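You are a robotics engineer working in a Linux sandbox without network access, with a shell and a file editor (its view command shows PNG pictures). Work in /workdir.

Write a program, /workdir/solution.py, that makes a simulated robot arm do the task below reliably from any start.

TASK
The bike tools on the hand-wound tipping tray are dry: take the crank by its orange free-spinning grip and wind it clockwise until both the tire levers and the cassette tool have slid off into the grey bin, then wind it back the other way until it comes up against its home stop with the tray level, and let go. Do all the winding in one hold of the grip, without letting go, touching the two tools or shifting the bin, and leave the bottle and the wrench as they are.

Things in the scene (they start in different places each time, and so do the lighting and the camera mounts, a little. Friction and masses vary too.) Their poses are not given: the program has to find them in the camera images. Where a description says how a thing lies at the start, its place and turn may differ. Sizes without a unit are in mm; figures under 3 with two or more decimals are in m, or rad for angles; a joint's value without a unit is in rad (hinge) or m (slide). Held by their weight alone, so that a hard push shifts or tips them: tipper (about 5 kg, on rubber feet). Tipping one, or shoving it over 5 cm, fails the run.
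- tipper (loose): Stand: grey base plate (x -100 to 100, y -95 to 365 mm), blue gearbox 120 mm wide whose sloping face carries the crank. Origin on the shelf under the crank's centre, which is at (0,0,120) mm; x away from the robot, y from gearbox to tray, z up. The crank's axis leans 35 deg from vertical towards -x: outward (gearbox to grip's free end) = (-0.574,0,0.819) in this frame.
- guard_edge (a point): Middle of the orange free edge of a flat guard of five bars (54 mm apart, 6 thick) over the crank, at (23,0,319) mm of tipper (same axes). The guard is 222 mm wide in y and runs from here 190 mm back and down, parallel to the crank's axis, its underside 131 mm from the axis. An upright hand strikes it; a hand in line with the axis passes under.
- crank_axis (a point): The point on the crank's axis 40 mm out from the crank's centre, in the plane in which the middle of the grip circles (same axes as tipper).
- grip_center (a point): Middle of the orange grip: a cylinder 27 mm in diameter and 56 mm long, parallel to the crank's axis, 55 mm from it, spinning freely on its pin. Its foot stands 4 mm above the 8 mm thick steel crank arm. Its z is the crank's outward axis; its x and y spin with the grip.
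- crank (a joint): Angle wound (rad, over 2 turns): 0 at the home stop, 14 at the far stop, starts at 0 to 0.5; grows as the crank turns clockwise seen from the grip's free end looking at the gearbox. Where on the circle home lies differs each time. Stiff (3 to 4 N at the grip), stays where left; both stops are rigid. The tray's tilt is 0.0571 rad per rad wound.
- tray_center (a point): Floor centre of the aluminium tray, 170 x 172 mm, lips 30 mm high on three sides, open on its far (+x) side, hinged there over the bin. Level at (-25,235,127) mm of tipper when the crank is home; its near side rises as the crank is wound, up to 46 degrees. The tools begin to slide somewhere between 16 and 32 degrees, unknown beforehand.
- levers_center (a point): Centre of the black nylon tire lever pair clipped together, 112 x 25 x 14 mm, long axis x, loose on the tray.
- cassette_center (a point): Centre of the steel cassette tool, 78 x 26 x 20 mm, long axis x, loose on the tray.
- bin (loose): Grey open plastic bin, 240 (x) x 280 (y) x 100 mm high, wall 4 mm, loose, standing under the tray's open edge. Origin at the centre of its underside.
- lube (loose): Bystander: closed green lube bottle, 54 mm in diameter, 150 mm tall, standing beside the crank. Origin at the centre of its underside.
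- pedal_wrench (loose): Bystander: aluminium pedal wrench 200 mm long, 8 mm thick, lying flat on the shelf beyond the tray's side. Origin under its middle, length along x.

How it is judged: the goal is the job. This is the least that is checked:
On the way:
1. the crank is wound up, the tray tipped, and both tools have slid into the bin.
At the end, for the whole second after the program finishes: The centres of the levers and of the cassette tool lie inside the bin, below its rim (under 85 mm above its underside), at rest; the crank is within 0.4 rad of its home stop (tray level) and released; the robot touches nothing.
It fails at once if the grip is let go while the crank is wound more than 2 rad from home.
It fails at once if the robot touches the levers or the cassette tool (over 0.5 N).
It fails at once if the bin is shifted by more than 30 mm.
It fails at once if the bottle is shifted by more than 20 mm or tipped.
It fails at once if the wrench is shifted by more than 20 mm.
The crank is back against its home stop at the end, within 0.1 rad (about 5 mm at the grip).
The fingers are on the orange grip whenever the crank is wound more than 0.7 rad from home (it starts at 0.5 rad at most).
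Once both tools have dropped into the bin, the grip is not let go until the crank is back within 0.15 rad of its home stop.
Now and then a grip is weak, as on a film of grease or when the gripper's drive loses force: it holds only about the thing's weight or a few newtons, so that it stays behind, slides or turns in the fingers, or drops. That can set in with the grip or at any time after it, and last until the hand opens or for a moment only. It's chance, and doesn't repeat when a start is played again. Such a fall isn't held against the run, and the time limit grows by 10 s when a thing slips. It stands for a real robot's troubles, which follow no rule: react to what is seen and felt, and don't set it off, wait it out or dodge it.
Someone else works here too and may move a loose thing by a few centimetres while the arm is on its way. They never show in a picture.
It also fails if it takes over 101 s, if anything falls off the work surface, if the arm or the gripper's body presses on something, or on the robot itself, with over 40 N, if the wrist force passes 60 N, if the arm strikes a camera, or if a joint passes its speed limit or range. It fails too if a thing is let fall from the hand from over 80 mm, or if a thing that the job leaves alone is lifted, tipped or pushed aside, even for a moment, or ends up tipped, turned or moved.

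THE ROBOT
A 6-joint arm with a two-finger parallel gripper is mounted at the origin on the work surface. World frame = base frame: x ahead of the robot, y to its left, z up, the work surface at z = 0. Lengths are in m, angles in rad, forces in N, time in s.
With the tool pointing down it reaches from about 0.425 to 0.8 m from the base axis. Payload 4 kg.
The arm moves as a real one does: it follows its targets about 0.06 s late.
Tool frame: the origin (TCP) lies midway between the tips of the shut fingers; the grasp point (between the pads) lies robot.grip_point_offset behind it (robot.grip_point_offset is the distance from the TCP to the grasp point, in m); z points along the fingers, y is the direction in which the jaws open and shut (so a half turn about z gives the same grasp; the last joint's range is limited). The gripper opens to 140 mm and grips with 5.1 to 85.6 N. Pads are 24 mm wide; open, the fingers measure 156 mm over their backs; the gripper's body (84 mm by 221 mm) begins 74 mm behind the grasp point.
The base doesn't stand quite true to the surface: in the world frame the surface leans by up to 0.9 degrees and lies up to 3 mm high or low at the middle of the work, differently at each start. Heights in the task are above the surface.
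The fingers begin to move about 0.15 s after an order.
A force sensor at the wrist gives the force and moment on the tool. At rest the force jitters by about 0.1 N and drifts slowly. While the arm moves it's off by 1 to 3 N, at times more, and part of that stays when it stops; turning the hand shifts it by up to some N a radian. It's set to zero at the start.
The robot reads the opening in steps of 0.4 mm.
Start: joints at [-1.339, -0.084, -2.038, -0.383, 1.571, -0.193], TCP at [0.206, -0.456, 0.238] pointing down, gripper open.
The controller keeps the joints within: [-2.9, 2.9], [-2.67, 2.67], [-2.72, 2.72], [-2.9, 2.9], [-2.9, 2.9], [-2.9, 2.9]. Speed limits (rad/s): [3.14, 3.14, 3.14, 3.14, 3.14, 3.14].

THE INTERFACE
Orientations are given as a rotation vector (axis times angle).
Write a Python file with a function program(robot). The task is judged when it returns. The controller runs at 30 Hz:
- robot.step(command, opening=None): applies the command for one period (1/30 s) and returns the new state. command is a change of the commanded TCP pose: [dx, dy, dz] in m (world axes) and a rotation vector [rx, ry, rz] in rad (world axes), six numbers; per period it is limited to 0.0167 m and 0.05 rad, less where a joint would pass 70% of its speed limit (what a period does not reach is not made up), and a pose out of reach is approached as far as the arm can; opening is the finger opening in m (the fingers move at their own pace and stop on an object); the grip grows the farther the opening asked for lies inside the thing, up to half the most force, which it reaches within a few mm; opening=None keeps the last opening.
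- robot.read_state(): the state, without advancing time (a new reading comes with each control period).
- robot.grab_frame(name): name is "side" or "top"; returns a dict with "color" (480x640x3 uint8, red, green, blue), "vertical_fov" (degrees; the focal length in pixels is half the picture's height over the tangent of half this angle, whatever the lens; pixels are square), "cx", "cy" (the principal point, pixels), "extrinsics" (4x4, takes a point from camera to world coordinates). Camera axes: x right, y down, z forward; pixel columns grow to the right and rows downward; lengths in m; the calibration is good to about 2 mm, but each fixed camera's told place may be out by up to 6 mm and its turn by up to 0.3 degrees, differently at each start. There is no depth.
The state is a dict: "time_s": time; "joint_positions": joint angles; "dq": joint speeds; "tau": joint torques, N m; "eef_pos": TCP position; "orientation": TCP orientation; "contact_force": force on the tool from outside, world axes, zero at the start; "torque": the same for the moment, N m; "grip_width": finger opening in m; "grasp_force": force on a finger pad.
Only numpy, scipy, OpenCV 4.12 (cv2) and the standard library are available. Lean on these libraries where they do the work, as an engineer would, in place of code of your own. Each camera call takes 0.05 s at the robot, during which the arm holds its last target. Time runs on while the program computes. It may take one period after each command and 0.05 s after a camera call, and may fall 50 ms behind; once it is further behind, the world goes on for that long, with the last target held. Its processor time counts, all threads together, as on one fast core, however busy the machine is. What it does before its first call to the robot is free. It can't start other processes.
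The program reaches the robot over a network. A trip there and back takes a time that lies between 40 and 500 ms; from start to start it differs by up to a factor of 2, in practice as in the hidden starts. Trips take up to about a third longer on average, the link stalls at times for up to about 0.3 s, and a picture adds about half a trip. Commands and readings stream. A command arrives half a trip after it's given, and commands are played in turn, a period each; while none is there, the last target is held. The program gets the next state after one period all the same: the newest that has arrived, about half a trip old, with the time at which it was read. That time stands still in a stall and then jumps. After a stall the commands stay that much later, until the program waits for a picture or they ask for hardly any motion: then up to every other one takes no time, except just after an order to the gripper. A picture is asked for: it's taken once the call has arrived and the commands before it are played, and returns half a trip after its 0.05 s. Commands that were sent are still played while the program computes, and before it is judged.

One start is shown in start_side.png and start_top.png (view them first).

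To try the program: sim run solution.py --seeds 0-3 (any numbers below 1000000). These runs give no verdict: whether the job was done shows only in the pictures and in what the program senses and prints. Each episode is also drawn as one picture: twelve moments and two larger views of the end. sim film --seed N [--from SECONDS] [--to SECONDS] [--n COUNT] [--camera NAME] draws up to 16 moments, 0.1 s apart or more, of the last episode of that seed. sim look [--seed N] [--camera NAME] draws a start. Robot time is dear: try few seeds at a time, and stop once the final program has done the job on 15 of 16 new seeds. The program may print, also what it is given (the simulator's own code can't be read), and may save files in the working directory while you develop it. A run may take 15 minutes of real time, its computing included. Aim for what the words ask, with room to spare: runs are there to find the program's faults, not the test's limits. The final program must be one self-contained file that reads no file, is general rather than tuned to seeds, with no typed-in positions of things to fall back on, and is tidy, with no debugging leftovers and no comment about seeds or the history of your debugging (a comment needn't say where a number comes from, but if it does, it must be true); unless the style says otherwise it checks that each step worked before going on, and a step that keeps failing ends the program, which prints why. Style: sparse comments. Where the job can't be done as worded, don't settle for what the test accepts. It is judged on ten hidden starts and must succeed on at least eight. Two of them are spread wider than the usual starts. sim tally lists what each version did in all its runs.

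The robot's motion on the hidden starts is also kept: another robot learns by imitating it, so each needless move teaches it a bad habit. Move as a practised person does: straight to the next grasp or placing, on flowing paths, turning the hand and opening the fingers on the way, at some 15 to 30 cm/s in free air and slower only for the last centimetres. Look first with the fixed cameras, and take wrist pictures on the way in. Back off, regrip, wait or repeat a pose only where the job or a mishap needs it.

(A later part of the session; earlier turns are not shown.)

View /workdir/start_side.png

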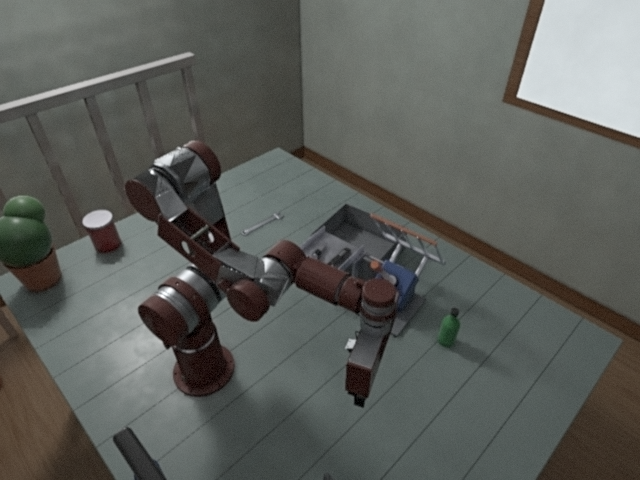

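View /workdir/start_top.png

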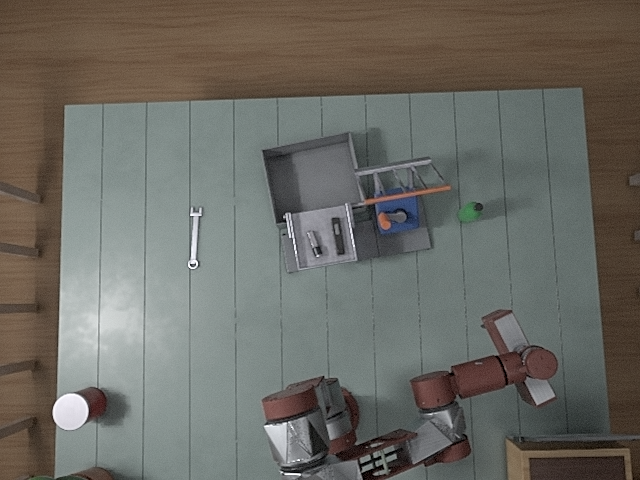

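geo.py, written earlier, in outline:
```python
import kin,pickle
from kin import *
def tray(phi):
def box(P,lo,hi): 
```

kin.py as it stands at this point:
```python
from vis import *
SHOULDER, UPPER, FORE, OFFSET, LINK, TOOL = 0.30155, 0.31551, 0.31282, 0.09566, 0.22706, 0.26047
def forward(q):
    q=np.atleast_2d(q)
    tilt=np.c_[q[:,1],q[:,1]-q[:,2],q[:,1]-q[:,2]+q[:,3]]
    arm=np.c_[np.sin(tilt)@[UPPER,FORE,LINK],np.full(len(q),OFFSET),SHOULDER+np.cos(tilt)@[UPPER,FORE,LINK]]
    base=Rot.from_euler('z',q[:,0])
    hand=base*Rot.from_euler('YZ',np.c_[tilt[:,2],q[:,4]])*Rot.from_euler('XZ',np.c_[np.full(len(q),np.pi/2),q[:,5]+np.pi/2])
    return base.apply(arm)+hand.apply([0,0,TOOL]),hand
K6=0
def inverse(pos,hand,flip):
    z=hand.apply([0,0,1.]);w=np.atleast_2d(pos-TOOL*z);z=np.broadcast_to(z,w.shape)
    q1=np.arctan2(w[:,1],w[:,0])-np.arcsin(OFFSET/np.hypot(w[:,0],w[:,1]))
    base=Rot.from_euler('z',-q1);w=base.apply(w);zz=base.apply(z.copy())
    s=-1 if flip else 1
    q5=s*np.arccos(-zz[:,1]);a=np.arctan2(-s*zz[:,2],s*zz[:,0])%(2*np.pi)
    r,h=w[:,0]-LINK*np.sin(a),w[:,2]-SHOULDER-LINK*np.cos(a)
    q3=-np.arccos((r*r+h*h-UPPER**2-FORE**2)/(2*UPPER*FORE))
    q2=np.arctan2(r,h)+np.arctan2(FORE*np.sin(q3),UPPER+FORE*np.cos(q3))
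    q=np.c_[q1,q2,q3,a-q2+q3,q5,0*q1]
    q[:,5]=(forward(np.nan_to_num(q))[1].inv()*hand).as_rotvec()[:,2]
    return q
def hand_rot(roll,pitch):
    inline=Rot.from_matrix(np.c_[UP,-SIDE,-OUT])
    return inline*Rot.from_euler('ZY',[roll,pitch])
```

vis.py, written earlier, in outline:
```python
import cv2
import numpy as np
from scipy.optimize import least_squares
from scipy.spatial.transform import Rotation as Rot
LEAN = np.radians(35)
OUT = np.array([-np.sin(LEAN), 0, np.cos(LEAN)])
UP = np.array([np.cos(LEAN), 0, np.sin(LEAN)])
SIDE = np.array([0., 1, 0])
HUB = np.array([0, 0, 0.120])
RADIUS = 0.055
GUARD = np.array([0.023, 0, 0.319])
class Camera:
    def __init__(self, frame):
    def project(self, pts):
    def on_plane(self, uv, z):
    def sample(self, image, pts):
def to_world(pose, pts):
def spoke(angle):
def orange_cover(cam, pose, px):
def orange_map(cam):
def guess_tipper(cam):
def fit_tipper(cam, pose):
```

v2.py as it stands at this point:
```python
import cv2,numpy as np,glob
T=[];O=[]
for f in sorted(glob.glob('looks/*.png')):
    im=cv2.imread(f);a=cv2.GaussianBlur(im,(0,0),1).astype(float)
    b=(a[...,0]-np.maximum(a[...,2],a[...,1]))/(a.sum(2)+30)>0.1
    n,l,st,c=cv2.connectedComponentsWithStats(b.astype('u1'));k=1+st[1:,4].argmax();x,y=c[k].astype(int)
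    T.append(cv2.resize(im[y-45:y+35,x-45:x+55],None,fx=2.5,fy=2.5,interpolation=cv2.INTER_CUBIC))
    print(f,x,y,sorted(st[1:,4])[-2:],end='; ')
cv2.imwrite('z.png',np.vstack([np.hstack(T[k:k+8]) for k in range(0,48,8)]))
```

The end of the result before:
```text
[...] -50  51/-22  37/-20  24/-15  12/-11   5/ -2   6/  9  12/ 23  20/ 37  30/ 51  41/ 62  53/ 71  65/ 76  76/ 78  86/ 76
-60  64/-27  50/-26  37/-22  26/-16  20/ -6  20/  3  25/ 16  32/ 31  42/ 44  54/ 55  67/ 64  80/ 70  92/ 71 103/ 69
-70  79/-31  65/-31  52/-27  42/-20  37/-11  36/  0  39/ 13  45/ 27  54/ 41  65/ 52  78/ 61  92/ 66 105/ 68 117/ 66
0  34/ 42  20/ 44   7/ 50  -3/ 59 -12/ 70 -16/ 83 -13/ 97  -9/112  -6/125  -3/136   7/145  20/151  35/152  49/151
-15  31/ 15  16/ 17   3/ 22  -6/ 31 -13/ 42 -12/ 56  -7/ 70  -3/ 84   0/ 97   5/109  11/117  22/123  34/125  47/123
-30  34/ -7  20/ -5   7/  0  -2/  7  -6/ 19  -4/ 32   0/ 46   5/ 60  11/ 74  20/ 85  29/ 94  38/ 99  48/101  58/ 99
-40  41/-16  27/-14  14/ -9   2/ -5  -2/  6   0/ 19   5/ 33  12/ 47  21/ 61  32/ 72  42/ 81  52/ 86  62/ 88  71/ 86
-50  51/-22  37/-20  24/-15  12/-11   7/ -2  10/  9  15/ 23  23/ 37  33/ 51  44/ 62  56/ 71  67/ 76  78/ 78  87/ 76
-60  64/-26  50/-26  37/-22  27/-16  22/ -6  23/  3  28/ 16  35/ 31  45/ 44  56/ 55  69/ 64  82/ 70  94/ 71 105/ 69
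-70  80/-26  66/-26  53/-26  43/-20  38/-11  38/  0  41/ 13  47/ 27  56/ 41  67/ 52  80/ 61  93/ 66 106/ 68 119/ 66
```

```bash
cd /workdir; cat > geo3.py <<'E'
from geo import *
TH=np.radians(np.arange(0,360,12));ROLL=np.arange(-80,31,2.5)
P=np.vstack([tray(f) for f in np.radians(np.arange(0,43,3))]);P=P[P[:,1]<.17]
for depth in (.048,.054):
 for pitch in (0,5,10,15,20,25):
  T=np.array([[min(clear(t,np.radians(r),np.radians(pitch),depth,P,.027,.092),clear(t,np.radians(r),np.radians(pitch),depth,G,.027,.092)-.005) for r in ROLL] for t in TH])
  out=[]
  for amp in (0,10,15,20,25,30):
    best=max((min(np.interp(m-amp*np.cos(t-np.radians(ph)),ROLL,T[i]) for i,t in enumerate(TH)),m,ph) for m in range(-60,0,2) for ph in range(-180,-60,10))
    out.append('%d:%.0f(%d,%d)'%(amp,best[0]*1e3,best[1],best[2]))
  print(depth,pitch,'free %.0f'%(T.max(1).min()*1e3),*out)
E
python geo3.py | tail -12
```

```text
0.048 0 free 5 0:-6(-32,-70) 10:-3(-28,-100) 15:-1(-34,-130) 20:1(-38,-140) 25:1(-34,-130) 30:1(-28,-120)
0.048 5 free 8 0:-2(-32,-70) 10:3(-34,-130) 15:3(-40,-150) 20:5(-32,-120) 25:5(-40,-140) 30:5(-46,-150)
0.048 10 free 10 0:2(-34,-70) 10:7(-32,-110) 15:9(-38,-140) 20:10(-36,-130) 25:10(-32,-120) 30:10(-46,-150)
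0.048 15 free 16 0:7(-34,-70) 10:13(-34,-120) 15:15(-36,-130) 20:16(-40,-140) 25:16(-32,-120) 30:16(-26,-110)
0.048 20 free 22 0:12(-34,-70) 10:19(-34,-120) 15:20(-36,-130) 20:21(-40,-140) 25:22(-28,-110) 30:22(-26,-110)
0.048 25 free 27 0:17(-34,-70) 10:25(-36,-130) 15:26(-34,-120) 20:27(-30,-110) 25:27(-28,-110) 30:27(-26,-110)
0.054 0 free 6 0:-4(-28,-70) 10:-1(-34,-140) 15:0(-36,-140) 20:1(-34,-130) 25:1(-34,-130) 30:1(-28,-120)
0.054 5 free 10 0:-0(-30,-70) 10:4(-34,-130) 15:6(-32,-120) 20:7(-38,-140) 25:7(-34,-130) 30:7(-44,-150)
0.054 10 free 12 0:5(-32,-70) 10:10(-34,-130) 15:11(-30,-110) 20:12(-32,-120) 25:12(-36,-130) 30:12(-46,-150)
0.054 15 free 18 0:11(-32,-70) 10:16(-30,-100) 15:17(-38,-140) 20:18(-42,-150) 25:18(-26,-110) 30:18(-30,-120)
0.054 20 free 23 0:15(-34,-70) 10:21(-32,-110) 15:23(-36,-130) 20:23(-40,-140) 25:23(-28,-110) 30:23(-26,-110)
0.054 25 free 28 0:20(-34,-70) 10:27(-34,-120) 15:28(-36,-130) 20:28(-40,-140) 25:28(-28,-110) 30:28(-56,-170)
```

```bash
cd /workdir; cat > reach.py <<'E'
from kin import *
import pickle,warnings;warnings.simplefilter('ignore')
TH=np.radians(np.arange(0,360,10))
for f,p,E in sorted(pickle.load(open('data/dist.pkl','rb')),key=lambda r:np.hypot(*r[1][:2])):
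    s='%.3f %3.0f '%(np.hypot(*p[:2]),np.degrees(p[2]-np.arctan2(p[1],p[0])))
    for flip,pitch in ((0,10),(0,15),(0,20),(1,15),(1,20),(1,25)):
        R=Rot.from_euler('z',p[2])*hand_rot(np.radians(-34),np.radians(pitch))
        X=to_world(p,HUB+RADIUS*spoke(TH)+.052*OUT)+R.apply([0,0,.0115]);q=inverse(X,R,flip)
        j4=UPPER*np.sin(q[:,1])+FORE*np.sin(q[:,1]-q[:,2])
        if flip: s+='| q3 %5.2f q4 %4.2f q5 %4.1f q6 %4.1f'%(q[:,2].max(),q[:,3].max(),q[:,4].min(),q[0,5])
        else: s+='| q3 %5.2f q4 %5.2f r%.2f '%(q[:,2].min(),q[:,3].min(),j4.min())
    print(s)
E
python reach.py; cat > ov.py <<'E'
from vis import *
import pickle,glob
T=[]
hp=pickle.load(open('data/hand.pkl','rb'))[1]
for d in [pickle.load(open(f,'rb')) for f in sorted(glob.glob('data/p*.pkl'))]:
  c=Camera(d['top'][0]);p,_=fit_tipper(c,guess_tipper(c))
  for n in ('top','side'):
    c=Camera(d[n][0]);x,y=c.project(to_world(p,np.array([0,.13,.13]))).astype(int);K=4
    z=cv2.resize(np.mean([f['color'] for f in d[n]],0).astype('u1')[y-80:y+80,x-110:x+110,::-1],None,fx=K,fy=K,interpolation=cv2.INTER_CUBIC)
    def pl(P,col):
        uv=(c.project(to_world(p,np.array(P)))-[x-110,y-80]+.5)*K-.5;cv2.polylines(z,[(uv*16).astype('i4')],False,col,1,cv2.LINE_AA,4)
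    pl([[.06,.149,.157],[-.11,.149,.157],[-.11,.321,.157],[.06,.321,.157]],(0,255,0));pl([[.06,.149,.127],[.06,.321,.127]],(0,0,255));pl(GUARD+np.outer([-.111,.111],SIDE),(0,255,0))
    T.append(z)
cv2.imwrite('z.png',np.vstack([np.hstack(T[:2]),np.hstack(T[2:])]))
E
python ov.py
```

View /workdir/z.png

```text
0.465 -13 | q3 -2.74 q4 -3.46 r0.03 | q3 -2.69 q4 -3.55 r0.02 | q3 -2.63 q4 -3.61 r0.01 | q3 -1.36 q4 2.12 q5 -2.0 q6  2.5| q3 -1.48 q4 2.01 q5 -2.1 q6  2.5| q3 -1.59 q4 1.90 q5 -2.2 q6  2.5
0.475  18 | q3 -2.90 q4 -3.09 r0.03 | q3 -2.91 q4 -3.14 r0.02 | q3 -2.92 q4 -3.16 r0.02 | q3 -0.92 q4 2.51 q5 -2.4 q6  1.8| q3 -0.94 q4 2.50 q5 -2.5 q6  1.8| q3 -0.94 q4 2.51 q5 -2.6 q6  1.8
0.479  15 | q3 -2.87 q4 -3.13 r0.03 | q3 -2.86 q4 -3.20 r0.02 | q3 -2.87 q4 -3.22 r0.02 | q3 -0.97 q4 2.46 q5 -2.4 q6  1.9| q3 -1.01 q4 2.43 q5 -2.5 q6  1.9| q3 -1.02 q4 2.42 q5 -2.6 q6  1.9
0.484  -6 | q3 -2.72 q4 -3.32 r0.04 | q3 -2.68 q4 -3.41 r0.04 | q3 -2.63 q4 -3.47 r0.03 | q3 -1.24 q4 2.18 q5 -2.1 q6  2.4| q3 -1.35 q4 2.08 q5 -2.2 q6  2.4| q3 -1.45 q4 1.98 q5 -2.3 q6  2.4
0.490 -29 | q3 -2.66 q4 -3.13 r0.08 | q3 -2.60 q4 -3.28 r0.07 | q3 -2.53 q4 -3.38 r0.07 | q3 -1.12 q4 2.18 q5 -1.6 q6  2.8| q3 -1.28 q4 2.03 q5 -1.6 q6  2.8| q3 -1.44 q4 1.89 q5 -1.7 q6  2.8
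0.495   6 | q3 -2.75 q4 -3.15 r0.05 | q3 -2.73 q4 -3.23 r0.04 | q3 -2.70 q4 -3.28 r0.04 | q3 -1.06 q4 2.32 q5 -2.3 q6  2.1| q3 -1.13 q4 2.25 q5 -2.4 q6  2.1| q3 -1.19 q4 2.19 q5 -2.5 q6  2.1
0.504  18 | q3 -2.82 q4 -2.79 r0.06 | q3 -2.81 q4 -2.86 r0.06 | q3 -2.81 q4 -2.89 r0.05 | q3 -0.70 q4 2.59 q5 -2.4 q6  1.9| q3 -0.73 q4 2.57 q5 -2.5 q6  1.8| q3 -0.74 q4 2.56 q5 -2.6 q6  1.8
0.520  -0 | q3 -2.66 q4 -3.03 r0.08 | q3 -2.62 q4 -3.14 r0.08 | q3 -2.58 q4 -3.21 r0.07 | q3 -1.00 q4 2.29 q5 -2.1 q6  2.3| q3 -1.11 q4 2.19 q5 -2.2 q6  2.3| q3 -1.21 q4 2.09 q5 -2.4 q6  2.3
0.522  26 | q3 -2.79 q4 -2.37 r0.09 | q3 -2.80 q4 -2.40 r0.09 | q3 -2.80 q4 -2.41 r0.08 | q3   nan q4  nan q5 -2.4 q6  1.7| q3   nan q4  nan q5 -2.5 q6  1.7| q3   nan q4  nan q5 -2.6 q6  1.6
0.523  16 | q3 -2.74 q4 -2.74 r0.08 | q3 -2.73 q4 -2.82 r0.08 | q3 -2.72 q4 -2.87 r0.07 | q3 -0.62 q4 2.59 q5 -2.3 q6  2.0| q3 -0.68 q4 2.54 q5 -2.4 q6  1.9| q3 -0.71 q4 2.51 q5 -2.5 q6  1.9
0.523  10 | q3 -2.70 q4 -2.88 r0.08 | q3 -2.68 q4 -2.97 r0.08 | q3 -2.66 q4 -3.03 r0.07 | q3 -0.79 q4 2.45 q5 -2.3 q6  2.1| q3 -0.88 q4 2.38 q5 -2.4 q6  2.1| q3 -0.93 q4 2.32 q5 -2.5 q6  2.1
0.525  22 | q3 -2.77 q4 -2.52 r0.09 | q3 -2.77 q4 -2.57 r0.09 | q3 -2.77 q4 -2.60 r0.08 | q3 -0.28 q4 2.82 q5 -2.4 q6  1.8| q3 -0.31 q4 2.79 q5 -2.5 q6  1.8| q3 -0.30 q4 2.80 q5 -2.6 q6  1.8
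0.527  10 | q3 -2.69 q4 -2.85 r0.09 | q3 -2.67 q4 -2.94 r0.08 | q3 -2.64 q4 -3.00 r0.08 | q3 -0.76 q4 2.47 q5 -2.3 q6  2.1| q3 -0.84 q4 2.39 q5 -2.4 q6  2.1| q3 -0.91 q4 2.33 q5 -2.5 q6  2.1
0.531  24 | q3 -2.76 q4 -2.41 r0.10 | q3 -2.75 q4 -2.46 r0.09 | q3 -2.75 q4 -2.48 r0.09 | q3   nan q4  nan q5 -2.4 q6  1.8| q3   nan q4  nan q5 -2.5 q6  1.7| q3   nan q4  nan q5 -2.6 q6  1.7
0.538  12 | q3 -2.67 q4 -2.75 r0.10 | q3 -2.65 q4 -2.84 r0.09 | q3 -2.62 q4 -2.91 r0.09 | q3 -0.62 q4 2.54 q5 -2.3 q6  2.1| q3 -0.72 q4 2.46 q5 -2.4 q6  2.1| q3 -0.78 q4 2.40 q5 -2.5 q6  2.0
0.538  20 | q3 -2.71 q4 -2.53 r0.10 | q3 -2.71 q4 -2.60 r0.10 | q3 -2.70 q4 -2.64 r0.09 | q3 -0.16 q4 2.83 q5 -2.4 q6  1.9| q3 -0.27 q4 2.77 q5 -2.5 q6  1.9| q3 -0.30 q4 2.75 q5 -2.5 q6  1.8
0.540  22 | q3 -2.72 q4 -2.44 r0.11 | q3 -2.71 q4 -2.50 r0.10 | q3 -2.71 q4 -2.54 r0.10 | q3   nan q4  nan q5 -2.4 q6  1.8| q3   nan q4  nan q5 -2.5 q6  1.8| q3   nan q4  nan q5 -2.6 q6  1.8
0.543 -10 | q3 -2.57 q4 -2.93 r0.11 | q3 -2.52 q4 -3.06 r0.11 | q3 -2.46 q4 -3.15 r0.11 | q3 -0.92 q4 2.27 q5 -1.9 q6  2.5| q3 -1.08 q4 2.14 q5 -2.0 q6  2.5| q3 -1.21 q4 2.01 q5 -2.1 q6  2.5
0.546  29 | q3 -2.71 q4 -2.12 r0.12 | q3 -2.72 q4 -2.13 r0.12 | q3 -2.72 q4 -2.13 r0.12 | q3   nan q4  nan q5 -2.4 q6  0.1| q3   nan q4  nan q5 -2.5 q6 -0.0| q3   nan q4  nan q5 -2.6 q6 -0.1
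0.546   1 | q3 -2.59 q4 -2.86 r0.11 | q3 -2.55 q4 -2.97 r0.11 | q3 -2.51 q4 -3.06 r0.10 | q3 -0.81 q4 2.37 q5 -2.1 q6  2.3| q3 -0.94 q4 2.25 q5 -2.2 q6  2.3| q3 -1.05 q4 2.15 q5 -2.3 q6  2.3
0.547  -3 | q3 -2.58 q4 -2.89 r0.11 | q3 -2.54 q4 -3.00 r0.11 | q3 -2.48 q4 -3.09 r0.10 | q3 -0.85 q4 2.33 q5 -2.1 q6  2.4| q3 -0.99 q4 2.21 q5 -2.2 q6  2.4| q3 -1.11 q4 2.09 q5 -2.3 q6  2.4
0.549  32 | q3 -2.70 q4 -1.95 r0.13 | q3 -2.71 q4 -1.93 r0.13 | q3 -2.70 q4 -1.90 r0.13 | q3   nan q4  nan q5 -2.4 q6  0.0| q3   nan q4  nan q5 -2.5 q6 -0.1| q3   nan q4  nan q5 -2.6 q6 -0.1
0.557  32 | q3 -2.68 q4 -1.94 r0.14 | q3 -2.68 q4 -1.93 r0.14 | q3 -2.68 q4 -1.90 r0.14 | q3   nan q4  nan q5 -2.4 q6  0.0| q3   nan q4  nan q5 -2.5 q6 -0.1| q3   nan q4  nan q5 -2.6 q6 -0.1
0.558  31 | q3 -2.67 q4 -2.00 r0.14 | q3 -2.67 q4 -2.00 r0.14 | q3 -2.67 q4 -1.98 r0.14 | q3   nan q4  nan q5 -2.4 q6  0.0| q3   nan q4  nan q5 -2.5 q6 -0.1| q3   nan q4  nan q5 -2.6 q6 -0.1
0.559  18 | q3 -2.64 q4 -2.48 r0.13 | q3 -2.62 q4 -2.56 r0.12 | q3 -2.61 q4 -2.62 r0.12 | q3   nan q4  nan q5 -2.3 q6  1.9| q3   nan q4  nan q5 -2.4 q6  1.9| q3   nan q4  nan q5 -2.5 q6  1.9
0.581  19 | q3 -2.56 q4 -2.39 r0.15 | q3 -2.55 q4 -2.46 r0.15 | q3 -2.53 q4 -2.53 r0.14 | q3   nan q4  nan q5 -2.3 q6  0.2| q3   nan q4  nan q5 -2.4 q6  0.1| q3   nan q4  nan q5 -2.5 q6  0.0
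0.585  10 | q3 -2.52 q4 -2.55 r0.15 | q3 -2.49 q4 -2.65 r0.15 | q3 -2.45 q4 -2.73 r0.15 | q3   nan q4  nan q5 -2.2 q6  0.4| q3 -0.23 q4 2.64 q5 -2.3 q6  2.1| q3 -0.44 q4 2.49 q5 -2.4 q6  2.1
0.587   0 | q3 -2.47 q4 -2.66 r0.16 | q3 -2.44 q4 -2.78 r0.15 | q3 -2.39 q4 -2.87 r0.15 | q3 -0.41 q4 2.53 q5 -2.1 q6  2.3| q3 -0.64 q4 2.36 q5 -2.2 q6  2.3| q3 -0.80 q4 2.23 q5 -2.3 q6  2.3
0.588  24 | q3 -2.56 q4 -2.21 r0.16 | q3 -2.55 q4 -2.26 r0.16 | q3 -2.54 q4 -2.30 r0.16 | q3   nan q4  nan q5 -2.4 q6  0.1| q3   nan q4  nan q5 -2.5 q6  0.0| q3   nan q4  nan q5 -2.5 q6 -0.0
0.589  25 | q3 -2.55 q4 -2.17 r0.16 | q3 -2.55 q4 -2.21 r0.16 | q3 -2.54 q4 -2.25 r0.16 | q3   nan q4  nan q5 -2.4 q6  0.1| q3   nan q4  nan q5 -2.5 q6  0.0| q3   nan q4  nan q5 -2.6 q6 -0.1
0.592  29 | q3 -2.55 q4 -2.02 r0.17 | q3 -2.55 q4 -2.05 r0.17 | q3 -2.54 q4 -2.06 r0.17 | q3   nan q4  nan q5 -2.4 q6  0.1| q3   nan q4  nan q5 -2.5 q6 -0.0| q3   nan q4  nan q5 -2.6 q6 -0.1
0.593   6 | q3 -2.48 q4 -2.58 r0.16 | q3 -2.45 q4 -2.68 r0.16 | q3 -2.40 q4 -2.77 r0.15 | q3   nan q4  nan q5 -2.2 q6  0.4| q3 -0.37 q4 2.53 q5 -2.3 q6  2.2| q3 -0.56 q4 2.38 q5 -2.4 q6  2.2
0.595  30 | q3 -2.54 q4 -1.97 r0.18 | q3 -2.54 q4 -1.99 r0.17 | q3 -2.53 q4 -2.00 r0.17 | q3   nan q4  nan q5 -2.4 q6  0.1| q3   nan q4  nan q5 -2.5 q6 -0.0| q3   nan q4  nan q5 -2.6 q6 -0.1
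0.596  42 | q3 -2.49 q4 -1.46 r0.20 | q3 -2.48 q4 -1.40 r0.20 | q3 -2.46 q4 -1.32 r0.21 | q3   nan q4  nan q5 -2.4 q6 -0.1| q3   nan q4  nan q5 -2.5 q6 -0.1| q3   nan q4  nan q5 -2.6 q6 -0.2
0.613  21 | q3 -2.46 q4 -2.22 r0.19 | q3 -2.45 q4 -2.29 r0.18 | q3 -2.43 q4 -2.35 r0.18 | q3   nan q4  nan q5 -2.3 q6  0.2| q3   nan q4  nan q5 -2.4 q6  0.1| q3   nan q4  nan q5 -2.5 q6 -0.0
0.616  38 | q3 -2.45 q4 -1.64 r0.21 | q3 -2.44 q4 -1.62 r0.21 | q3 -2.44 q4 -1.58 r0.21 | q3   nan q4  nan q5 -2.4 q6 -0.0| q3   nan q4  nan q5 -2.5 q6 -0.1| q3   nan q4  nan q5 -2.6 q6 -0.2
0.617  13 | q3 -2.42 q4 -2.38 r0.19 | q3 -2.40 q4 -2.46 r0.18 | q3 -2.37 q4 -2.54 r0.18 | q3   nan q4  nan q5 -2.2 q6  0.3| q3   nan q4  nan q5 -2.3 q6  0.2| q3   nan q4  nan q5 -2.4 q6  0.1
0.620  23 | q3 -2.44 q4 -2.15 r0.20 | q3 -2.43 q4 -2.21 r0.19 | q3 -2.42 q4 -2.26 r0.19 | q3   nan q4  nan q5 -2.3 q6  0.2| q3   nan q4  nan q5 -2.4 q6  0.1| q3   nan q4  nan q5 -2.5 q6 -0.0
0.625  26 | q3 -2.43 q4 -2.05 r0.20 | q3 -2.42 q4 -2.10 r0.20 | q3 -2.41 q4 -2.14 r0.20 | q3   nan q4  nan q5 -2.3 q6  0.1| q3   nan q4  nan q5 -2.4 q6  0.0| q3   nan q4  nan q5 -2.5 q6 -0.1
0.631  39 | q3 -2.39 q4 -1.60 r0.23 | q3 -2.39 q4 -1.58 r0.23 | q3 -2.38 q4 -1.54 r0.23 | q3   nan q4  nan q5 -2.4 q6 -0.0| q3   nan q4  nan q5 -2.5 q6 -0.1| q3   nan q4  nan q5 -2.6 q6 -0.2
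0.637  10 | q3 -2.35 q4 -2.36 r0.21 | q3 -2.32 q4 -2.46 r0.21 | q3 -2.28 q4 -2.54 r0.20 | q3   nan q4  nan q5 -2.2 q6  0.4| q3   nan q4  nan q5 -2.3 q6  0.3| q3   nan q4  nan q5 -2.4 q6  0.2
0.641  44 | q3 -2.32 q4 -1.39 r0.25 | q3 -2.31 q4 -1.33 r0.25 | q3 -2.29 q4 -1.26 r0.26 | q3   nan q4  nan q5 -2.4 q6 -0.1| q3   nan q4  nan q5 -2.5 q6 -0.1| q3   nan q4  nan q5 -2.6 q6 -0.2
0.645  38 | q3 -2.34 q4 -1.63 r0.24 | q3 -2.34 q4 -1.61 r0.24 | q3 -2.33 q4 -1.59 r0.24 | q3   nan q4  nan q5 -2.4 q6  0.0| q3   nan q4  nan q5 -2.5 q6 -0.1| q3   nan q4  nan q5 -2.6 q6 -0.1
0.646  16 | q3 -2.33 q4 -2.24 r0.22 | q3 -2.31 q4 -2.32 r0.22 | q3 -2.28 q4 -2.39 r0.22 | q3   nan q4  nan q5 -2.2 q6  0.3| q3   nan q4  nan q5 -2.3 q6  0.2| q3   nan q4  nan q5 -2.4 q6  0.1
0.648  40 | q3 -2.32 q4 -1.54 r0.25 | q3 -2.32 q4 -1.51 r0.25 | q3 -2.31 q4 -1.47 r0.25 | q3   nan q4  nan q5 -2.4 q6 -0.0| q3   nan q4  nan q5 -2.5 q6 -0.1| q3   nan q4  nan q5 -2.6 q6 -0.2
0.656  45 | q3 -2.25 q4 -1.33 r0.27 | q3 -2.24 q4 -1.27 r0.27 | q3 -2.23 q4 -1.20 r0.28 | q3   nan q4  nan q5 -2.4 q6 -0.1| q3   nan q4  nan q5 -2.5 q6 -0.1| q3   nan q4  nan q5 -2.6 q6 -0.2
0.659  39 | q3 -2.28 q4 -1.55 r0.26 | q3 -2.28 q4 -1.53 r0.26 | q3 -2.27 q4 -1.49 r0.26 | q3   nan q4  nan q5 -2.4 q6 -0.0| q3   nan q4  nan q5 -2.5 q6 -0.1| q3   nan q4  nan q5 -2.6 q6 -0.2
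0.662  25 | q3 -2.30 q4 -1.98 r0.24 | q3 -2.29 q4 -2.03 r0.24 | q3 -2.27 q4 -2.08 r0.24 | q3   nan q4  nan q5 -2.3 q6  0.2| q3   nan q4  nan q5 -2.4 q6  0.1| q3   nan q4  nan q5 -2.5 q6 -0.0
```

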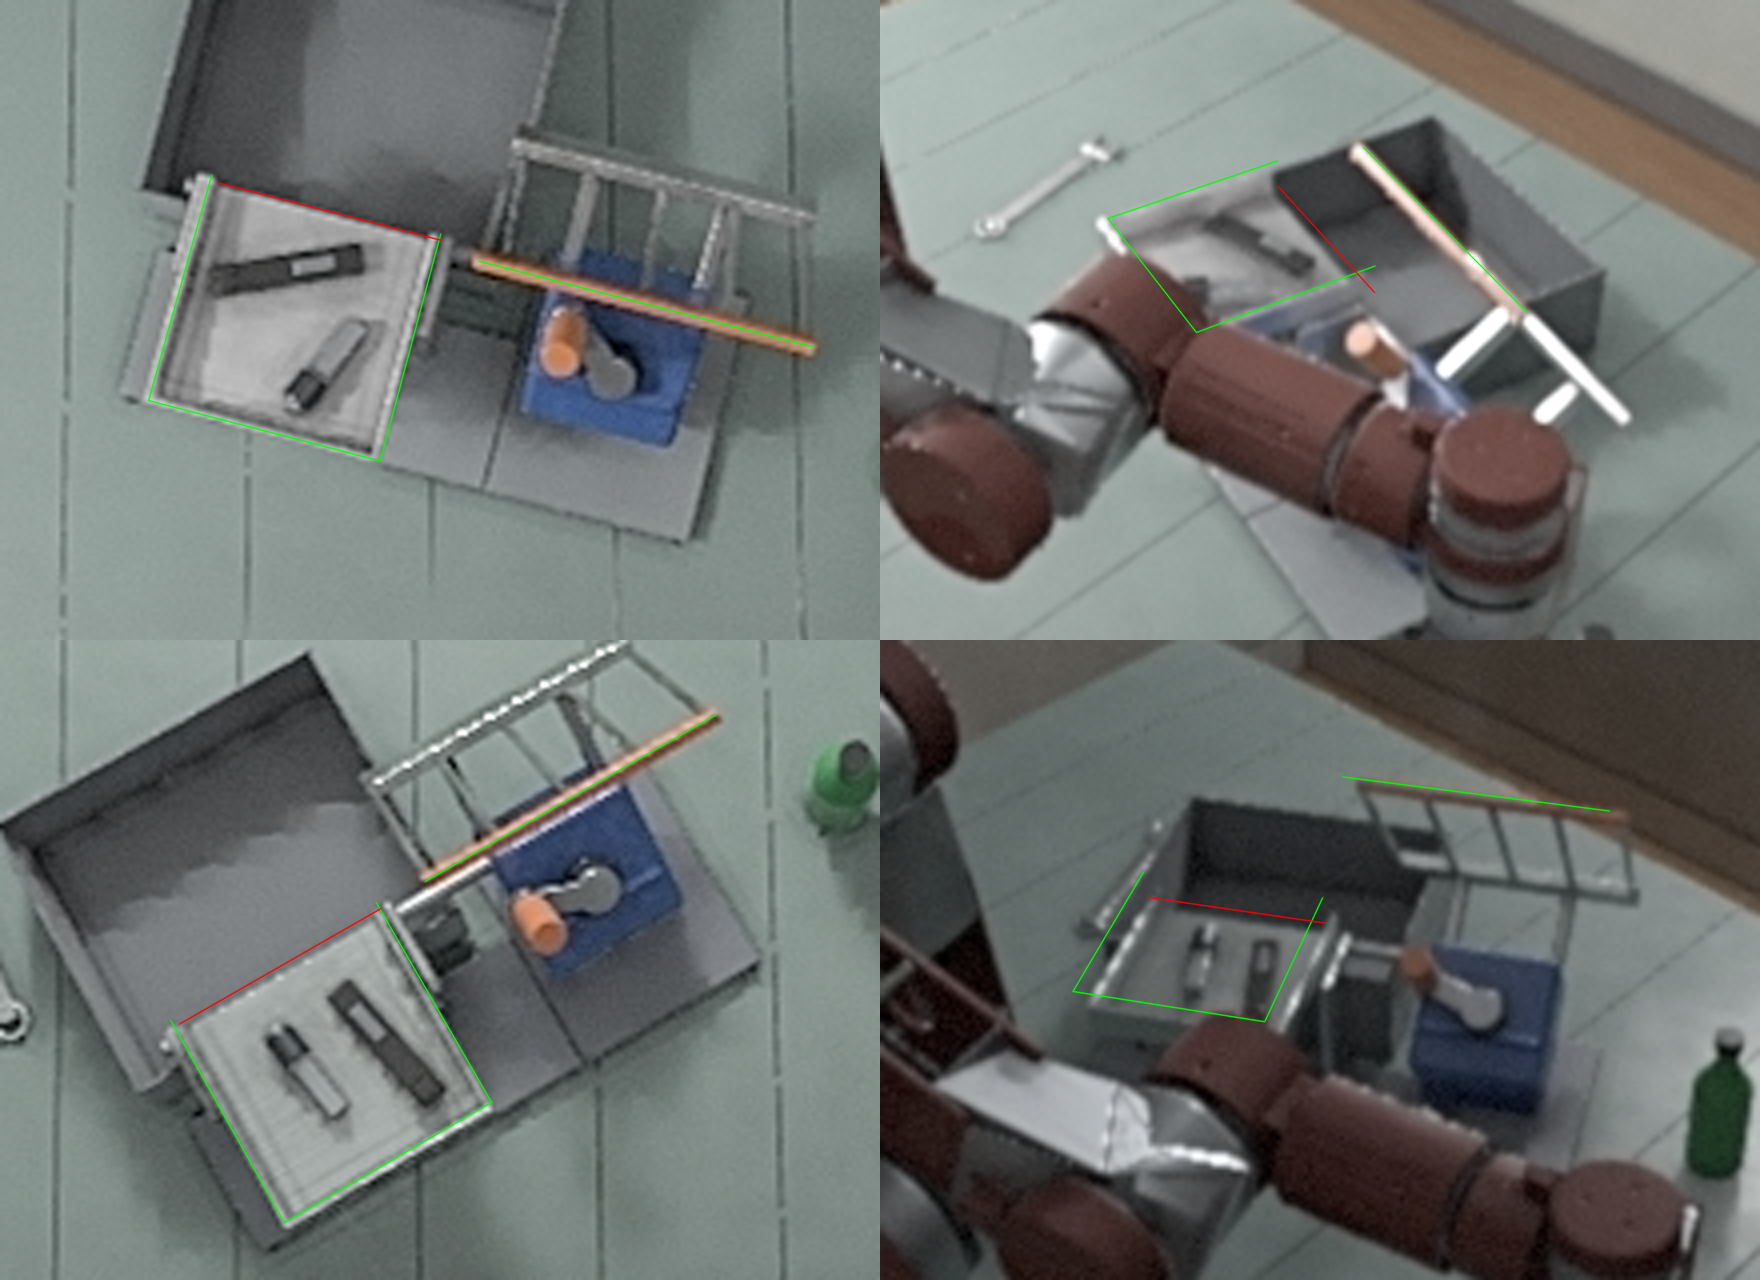

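```bash
cd /workdir; cat > sel.py <<'E'
from geo import *
import warnings;warnings.simplefilter('ignore')
TH=np.radians(np.arange(0,360,15))
P=np.vstack([tray(f) for f in np.radians(np.arange(0,43,3))]);P=P[P[:,1]<.17]
C=[]
for pitch in range(10,41,5):
  for m in range(-45,1,5):
    for amp in (0,10,20,30):
      roll=np.radians(m-amp*np.cos(TH+np.radians(110)))
      c=min(min(clear(t,r,np.radians(pitch),.053,P,.027,.092),clear(t,r,np.radians(pitch),.053,G,.027,.092)-.005) for t,r in zip(TH,roll))
      if c>.004:
        R=Rot.from_matrix(np.c_[UP,-SIDE,-OUT])*Rot.from_euler('ZY',np.c_[roll,0*roll+np.radians(pitch)])
        C.append((pitch,m,amp,c,R))
print([(c[:3],round(c[3]*1e3)) for c in C if c[2]==0])
D=pickle.load(open('data/dist.pkl','rb'))
for f,p,E in sorted(D,key=lambda r:np.hypot(*r[1][:2]))[:32]:
    s='%.3f %3.0f '%(np.hypot(*p[:2]),np.degrees(p[2]-np.arctan2(p[1],p[0])));res={}
    for pitch,m,amp,c,R in C:
      R=Rot.from_euler('z',p[2])*R;X=to_world(p,HUB+RADIUS*spoke(TH)+.053*OUT)+R.apply([0,0,.0115])
      for flip in (0,1):
        q=inverse(X,R,flip);d=2*.3141*np.cos(q[:,2]/2);j4=UPPER*np.sin(q[:,1])+FORE*np.sin(q[:,1]-q[:,2])
        mg=min(c,d.min()-.1315,(.623-d).min(),j4.min()-.092,(2.8+q[:,3].min())*.15,(2.9-q[:,3].max())*.1,(2.9-abs(q[:,4]).max())*.1) if np.isfinite(q).all() else -1
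        for k in ((flip,0),(flip,1)):
          if (k[1] or amp==0) and pitch<=30: res[k]=max(res.get(k,(-9,)),(mg,pitch,m,amp))
    print(s,*['| %4.0f %2d %3d %2d'%(res[k][0]*1e3,*res[k][1:]) for k in sorted(res)])
E
python sel.py | tail -33
```

```text
[((10, -30, 0), 4), ((15, -35, 0), 7), ((15, -30, 0), 7), ((20, -40, 0), 6), ((20, -35, 0), 13), ((20, -30, 0), 11), ((20, -25, 0), 7), ((25, -45, 0), 5), ((25, -40, 0), 11), ((25, -35, 0), 18), ((25, -30, 0), 15), ((25, -25, 0), 10), ((25, -20, 0), 5), ((30, -45, 0), 8), ((30, -40, 0), 16), ((30, -35, 0), 24), ((30, -30, 0), 18), ((30, -25, 0), 13), ((30, -20, 0), 7), ((35, -45, 0), 12), ((35, -40, 0), 21), ((35, -35, 0), 29), ((35, -30, 0), 22), ((35, -25, 0), 15), ((35, -20, 0), 9), ((40, -45, 0), 17), ((40, -40, 0), 26), ((40, -35, 0), 33), ((40, -30, 0), 25), ((40, -25, 0), 18), ((40, -20, 0), 11)]
0.465 -13  | -100 10 -30  0 | -100 10 -20 30 |   24 30 -35  0 |   34 30 -30 20
0.475  18  |  -65 10 -30  0 |  -59 30 -45 30 |   24 30 -35  0 |   28 25 -25 30
0.479  15  |  -62 10 -30  0 |  -56 10 -30 30 |   24 30 -35  0 |   28 25 -25 30
0.484  -6  |  -79 10 -30  0 |  -78 10 -30 30 |   24 30 -35  0 |   34 30 -30 20
0.490 -29  |  -50 10 -30  0 |  -44 10 -20 30 |   24 30 -35  0 |   34 30 -30 20
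0.495   6  |  -56 10 -30  0 |  -43 10 -30 30 |   24 30 -35  0 |   33 30 -30 20
0.504  18  |  -31 10 -30  0 |  -30 10 -25 10 |   24 30 -35  0 |   28 25 -25 30
0.520  -0  |  -37 10 -30  0 |  -31 10 -30 30 |   24 30 -35  0 |   34 30 -30 20
0.522  26  |  -17 20 -25  0 |   10 30 -40 30 |    8 25 -25  0 |   28 25 -30 20
0.523  16  |  -10 10 -30  0 |   -9 10 -30 10 |   24 30 -35  0 |   28 25 -25 30
0.523  10  |  -16 10 -30  0 |   -8 10 -30 30 |   24 30 -35  0 |   32 30 -25 30
0.525  22  |  -12 15 -30  0 |    6 30 -45 30 |   13 30 -25  0 |   28 25 -25 30
0.527  10  |  -11 10 -30  0 |   -3 10 -30 30 |   24 30 -35  0 |   32 30 -30 20
0.531  24  |   -7 20 -25  0 |   10 30 -40 30 |   12 30 -25  0 |   28 25 -30 20
0.538  12  |    3 10 -30  0 |    8 10 -25 30 |   24 30 -35  0 |   32 30 -25 30
0.538  20  |    4 15 -30  0 |    6 30 -45 30 |   13 30 -30  0 |   28 25 -25 30
0.540  22  |    5 20 -30  0 |   12 30 -40 30 |   13 30 -25  0 |   28 25 -25 30
0.543 -10  |  -21 10 -30  0 |  -20 10 -30 30 |   24 30 -35  0 |   34 30 -30 20
0.546  29  |    8 30 -45  0 |   22 30 -35 20 | -1000 30 -20  0 |   18 30 -20 20
0.546   1  |  -12 10 -30  0 |   -5 10 -30 30 |   24 30 -35  0 |   34 30 -30 20
0.547  -3  |  -15 10 -30  0 |  -11 10 -30 30 |   24 30 -35  0 |   34 30 -30 20
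0.549  32  |   16 30 -40  0 |   28 25 -25 30 | -1000 30 -20  0 |   13 30 -15 20
0.557  32  |   17 30 -35  0 |   28 25 -25 30 | -1000 30 -20  0 |   11 30 -15 20
0.558  31  |   17 30 -35  0 |   28 25 -25 30 | -1000 30 -20  0 |   13 30 -15 20
0.559  18  |   21 30 -35  0 |   27 30 -35 10 |   13 30 -25  0 |   28 30 -25 30
0.581  19  |   24 30 -35  0 |   29 30 -30 20 |    7 30 -20  0 |   27 30 -25 20
0.585  10  |   12 20 -35  0 |   22 20 -30 20 |   18 30 -30  0 |   34 30 -30 20
0.587   0  |    4 10 -30  0 |   13 10 -25 30 |   24 30 -35  0 |   34 30 -30 20
0.588  24  |   24 30 -35  0 |   28 25 -25 30 | -1000 30 -20  0 |   20 30 -20 20
0.589  25  |   24 30 -35  0 |   28 25 -25 30 | -1000 30 -20  0 |   13 30 -15 20
0.592  29  |   24 30 -35  0 |   28 25 -25 30 | -1000 30 -20  0 |    8 30 -10 20
0.593   6  |    8 30 -45  0 |   18 15 -25 30 |   24 30 -35  0 |   34 30 -30 20
```

```bash
cd /workdir; cat > ov2.py <<'E'
from kin import *
import pickle,glob,itertools
T=[];pos,H=forward(np.array([-1.339,-0.084,-2.038,-0.383,1.571,-0.193]));H=H[0];print(pos)
for d in [pickle.load(open(f,'rb')) for f in sorted(glob.glob('data/p*.pkl'))]:
  for n in ('top','side'):
    c=Camera(d[n][0]);x,y=c.project(pos[0]+[0,0,.15]).astype(int);K=6
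    z=cv2.resize(d[n][0]['color'][y-70:y+70,x-80:x+80,::-1],None,fx=K,fy=K,interpolation=cv2.INTER_CUBIC)
    def pl(P,col):
        uv=(c.project(H.apply(np.array(P))+pos)-[x-80,y-70]+.5)*K-.5;cv2.polylines(z,[(uv*16).astype('i4')],True,col,1,cv2.LINE_AA,4)
    for h in (-.097,-.196): pl([[.024,.1105,h],[.024,-.1105,h],[-.024,-.1105,h],[-.024,.1105,h]],(0,255,0))
    a=np.linspace(0,6.3,30);pl(np.c_[.031*np.cos(a),.031*np.sin(a),0*a-.30],(0,255,255))
    T.append(z)
cv2.imwrite('z.png',np.vstack([np.hstack(T[:2]),np.hstack(T[2:])]))
B=[]
for f,p,E in pickle.load(open('data/dist.pkl','rb')):
    c=Camera(dict(d['top'][0],color=cv2.imread(f)[...,::-1],extrinsics=E));r,g,b=cv2.split(cv2.blur(c.rgb,(9,9)))
    uv=cv2.minMaxLoc((g-np.maximum(r,b))[:400])[3];w=c.on_plane(uv,.1);B.append(np.r_[Rot.from_euler('z',-p[2]).apply(w-[p[0],p[1],0])[:2],w[:2]])
print(np.percentile(B,[0,10,50,90,100],axis=0).round(3)); print(np.array(sorted(B,key=lambda b:-b[1]))[:10].round(3))
E
python ov2.py
```

View /workdir/z.png

```text
[[ 0.20587227 -0.45555638  0.23846987]]
[[-0.056 -0.244  0.366 -0.528]
 [-0.052 -0.236  0.426 -0.487]
 [ 0.025 -0.207  0.558 -0.346]
 [ 0.056 -0.187  0.692 -0.262]
 [ 0.06  -0.182  0.73  -0.2  ]]
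[[-0.055 -0.182  0.584 -0.262]
 [-0.037 -0.182  0.514 -0.366]
 [-0.046 -0.186  0.661 -0.314]
 [ 0.019 -0.186  0.672 -0.2  ]
 [ 0.024 -0.187  0.588 -0.263]
 [ 0.033 -0.187  0.652 -0.323]
 [-0.004 -0.187  0.375 -0.205]
 [-0.052 -0.187  0.416 -0.262]
 [-0.047 -0.188  0.472 -0.281]
 [-0.011 -0.188  0.478 -0.247]]
```

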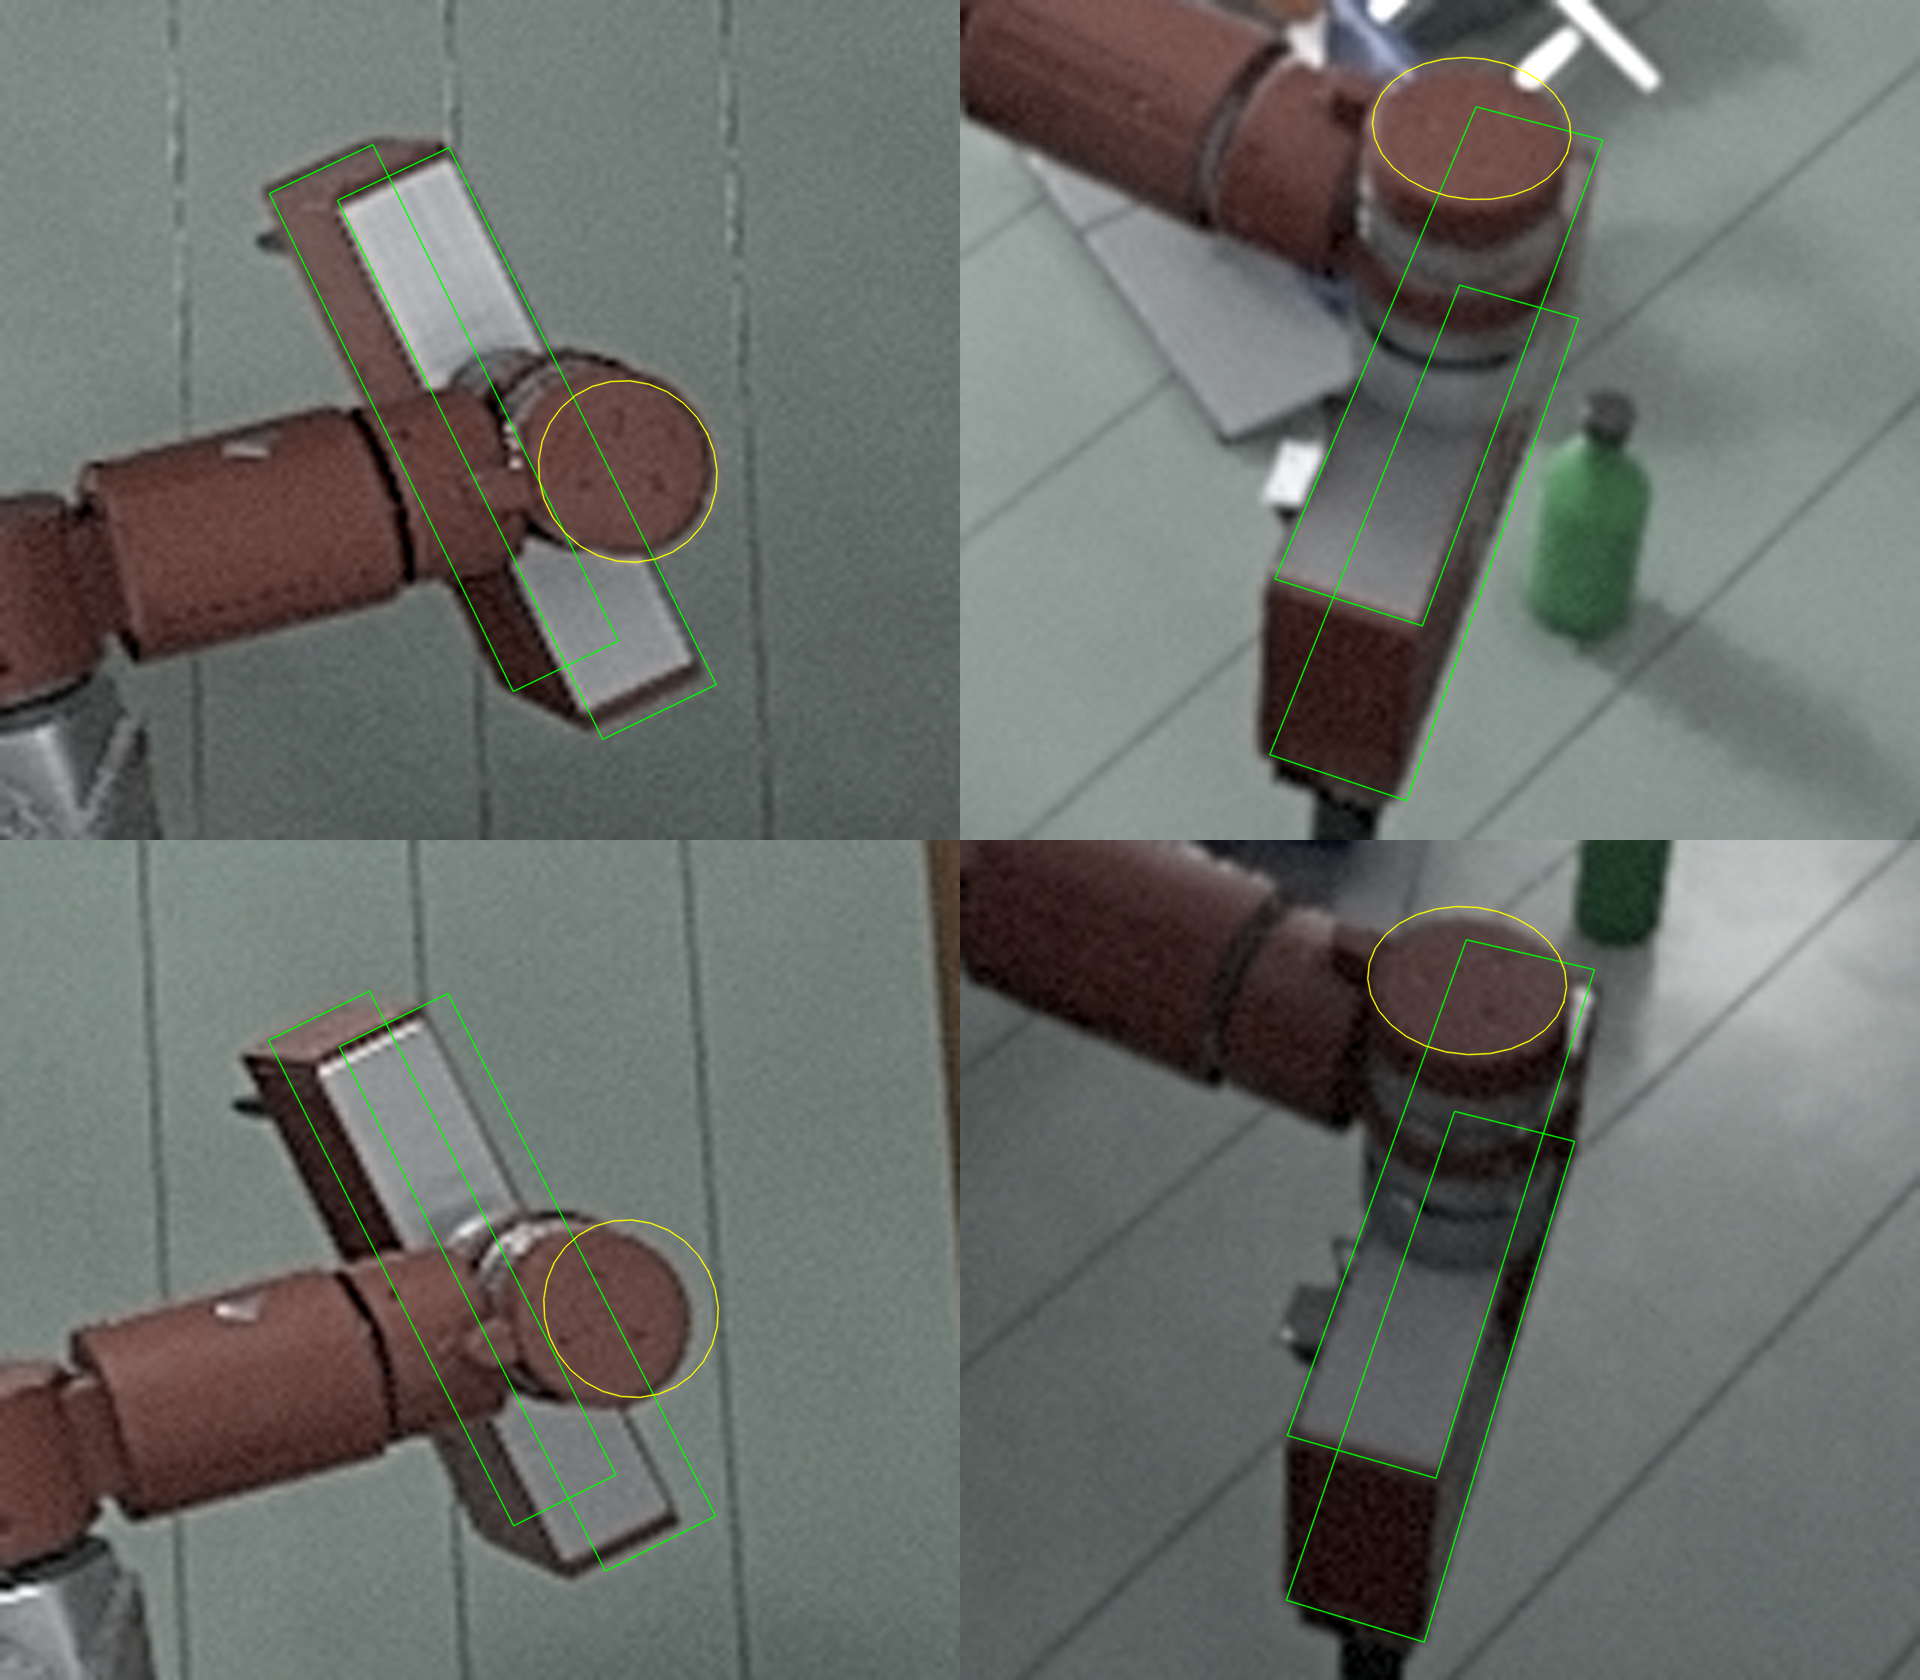

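```bash
cd /workdir; cat > k1.py <<'E'
import cv2,numpy as np,glob
from scipy.optimize import minimize_scalar
c=np.array([322.96,242.2]);F=240/np.tan(np.radians(48.54044/2))
def edges(im):
    a=cv2.GaussianBlur(im.astype('f4'),(0,0),1.0);g=(a[...,1]-a[...,2])/(a.sum(2)+10)
    m=cv2.morphologyEx((g>0).astype('u1'),cv2.MORPH_OPEN,np.ones((5,5)));n,l,st,_=cv2.connectedComponentsWithStats(m);m=l==1+st[1:,4].argmax()
    L=a[...,1]
    def sub(prof,i):
        d=np.abs(np.gradient(prof))[i-4:i+5];d=np.maximum(d-.4*d.max(),0);return i-4+(d*np.arange(9)).sum()/d.sum()
    x0=np.nonzero(m[150])[0];top=[(x,sub(L[:,x],m[:,x].argmax())) for x in range(x0[0]+15,x0[-1]-15)]
    y0=int(max(top[0][1],top[-1][1]))+12
    return np.array(top),np.array([(sub(L[y],639-m[y,::-1].argmax()),y) for y in range(y0,410)])
def err(k,P):
    u=(P-c)/F;u=u*(1-k*(u**2).sum(1,keepdims=True));u-=u.mean(0);r=u@np.linalg.svd(u,full_matrices=False)[2][1]*F
    return np.mean(np.minimum(r*r,.5))
out=[]
for f in sorted(glob.glob('looks/*.png'))[:24]:
    try: out.append([(lambda o:(o.x,o.fun**.5))(minimize_scalar(err,bounds=(-.3,.3),args=(P,))) for P in edges(cv2.imread(f))])
    except Exception as e: print(e)
print(np.array(out).reshape(-1,4).round(3));print(np.median(out,0))
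E
python k1.py
```

```text
[[-0.002  0.101 -0.002  0.081]
 [-0.004  0.069 -0.003  0.093]
 [ 0.     0.098 -0.003  0.095]
 [ 0.     0.118 -0.003  0.075]
 [-0.001  0.096 -0.004  0.079]
 [ 0.002  0.104 -0.003  0.105]
 [-0.     0.073 -0.007  0.083]
 [-0.003  0.113 -0.004  0.088]
 [ 0.001  0.113 -0.006  0.083]
 [ 0.001  0.128 -0.002  0.082]
 [-0.004  0.088 -0.001  0.103]
 [-0.001  0.107 -0.003  0.07 ]
 [-0.001  0.088 -0.002  0.067]
 [ 0.001  0.104 -0.003  0.092]
 [-0.007  0.183 -0.012  0.131]
 [ 0.002  0.113 -0.002  0.075]
 [-0.001  0.11  -0.005  0.093]
 [-0.002  0.109 -0.002  0.068]
 [ 0.001  0.111 -0.002  0.079]
 [-0.003  0.097 -0.003  0.114]
 [-0.     0.114 -0.003  0.078]
 [ 0.001  0.087  0.     0.083]
 [ 0.001  0.092  0.001  0.084]
 [-0.004  0.133 -0.008  0.086]]
[[-0.00038922  0.10553929]
 [-0.00278293  0.08324043]]
```

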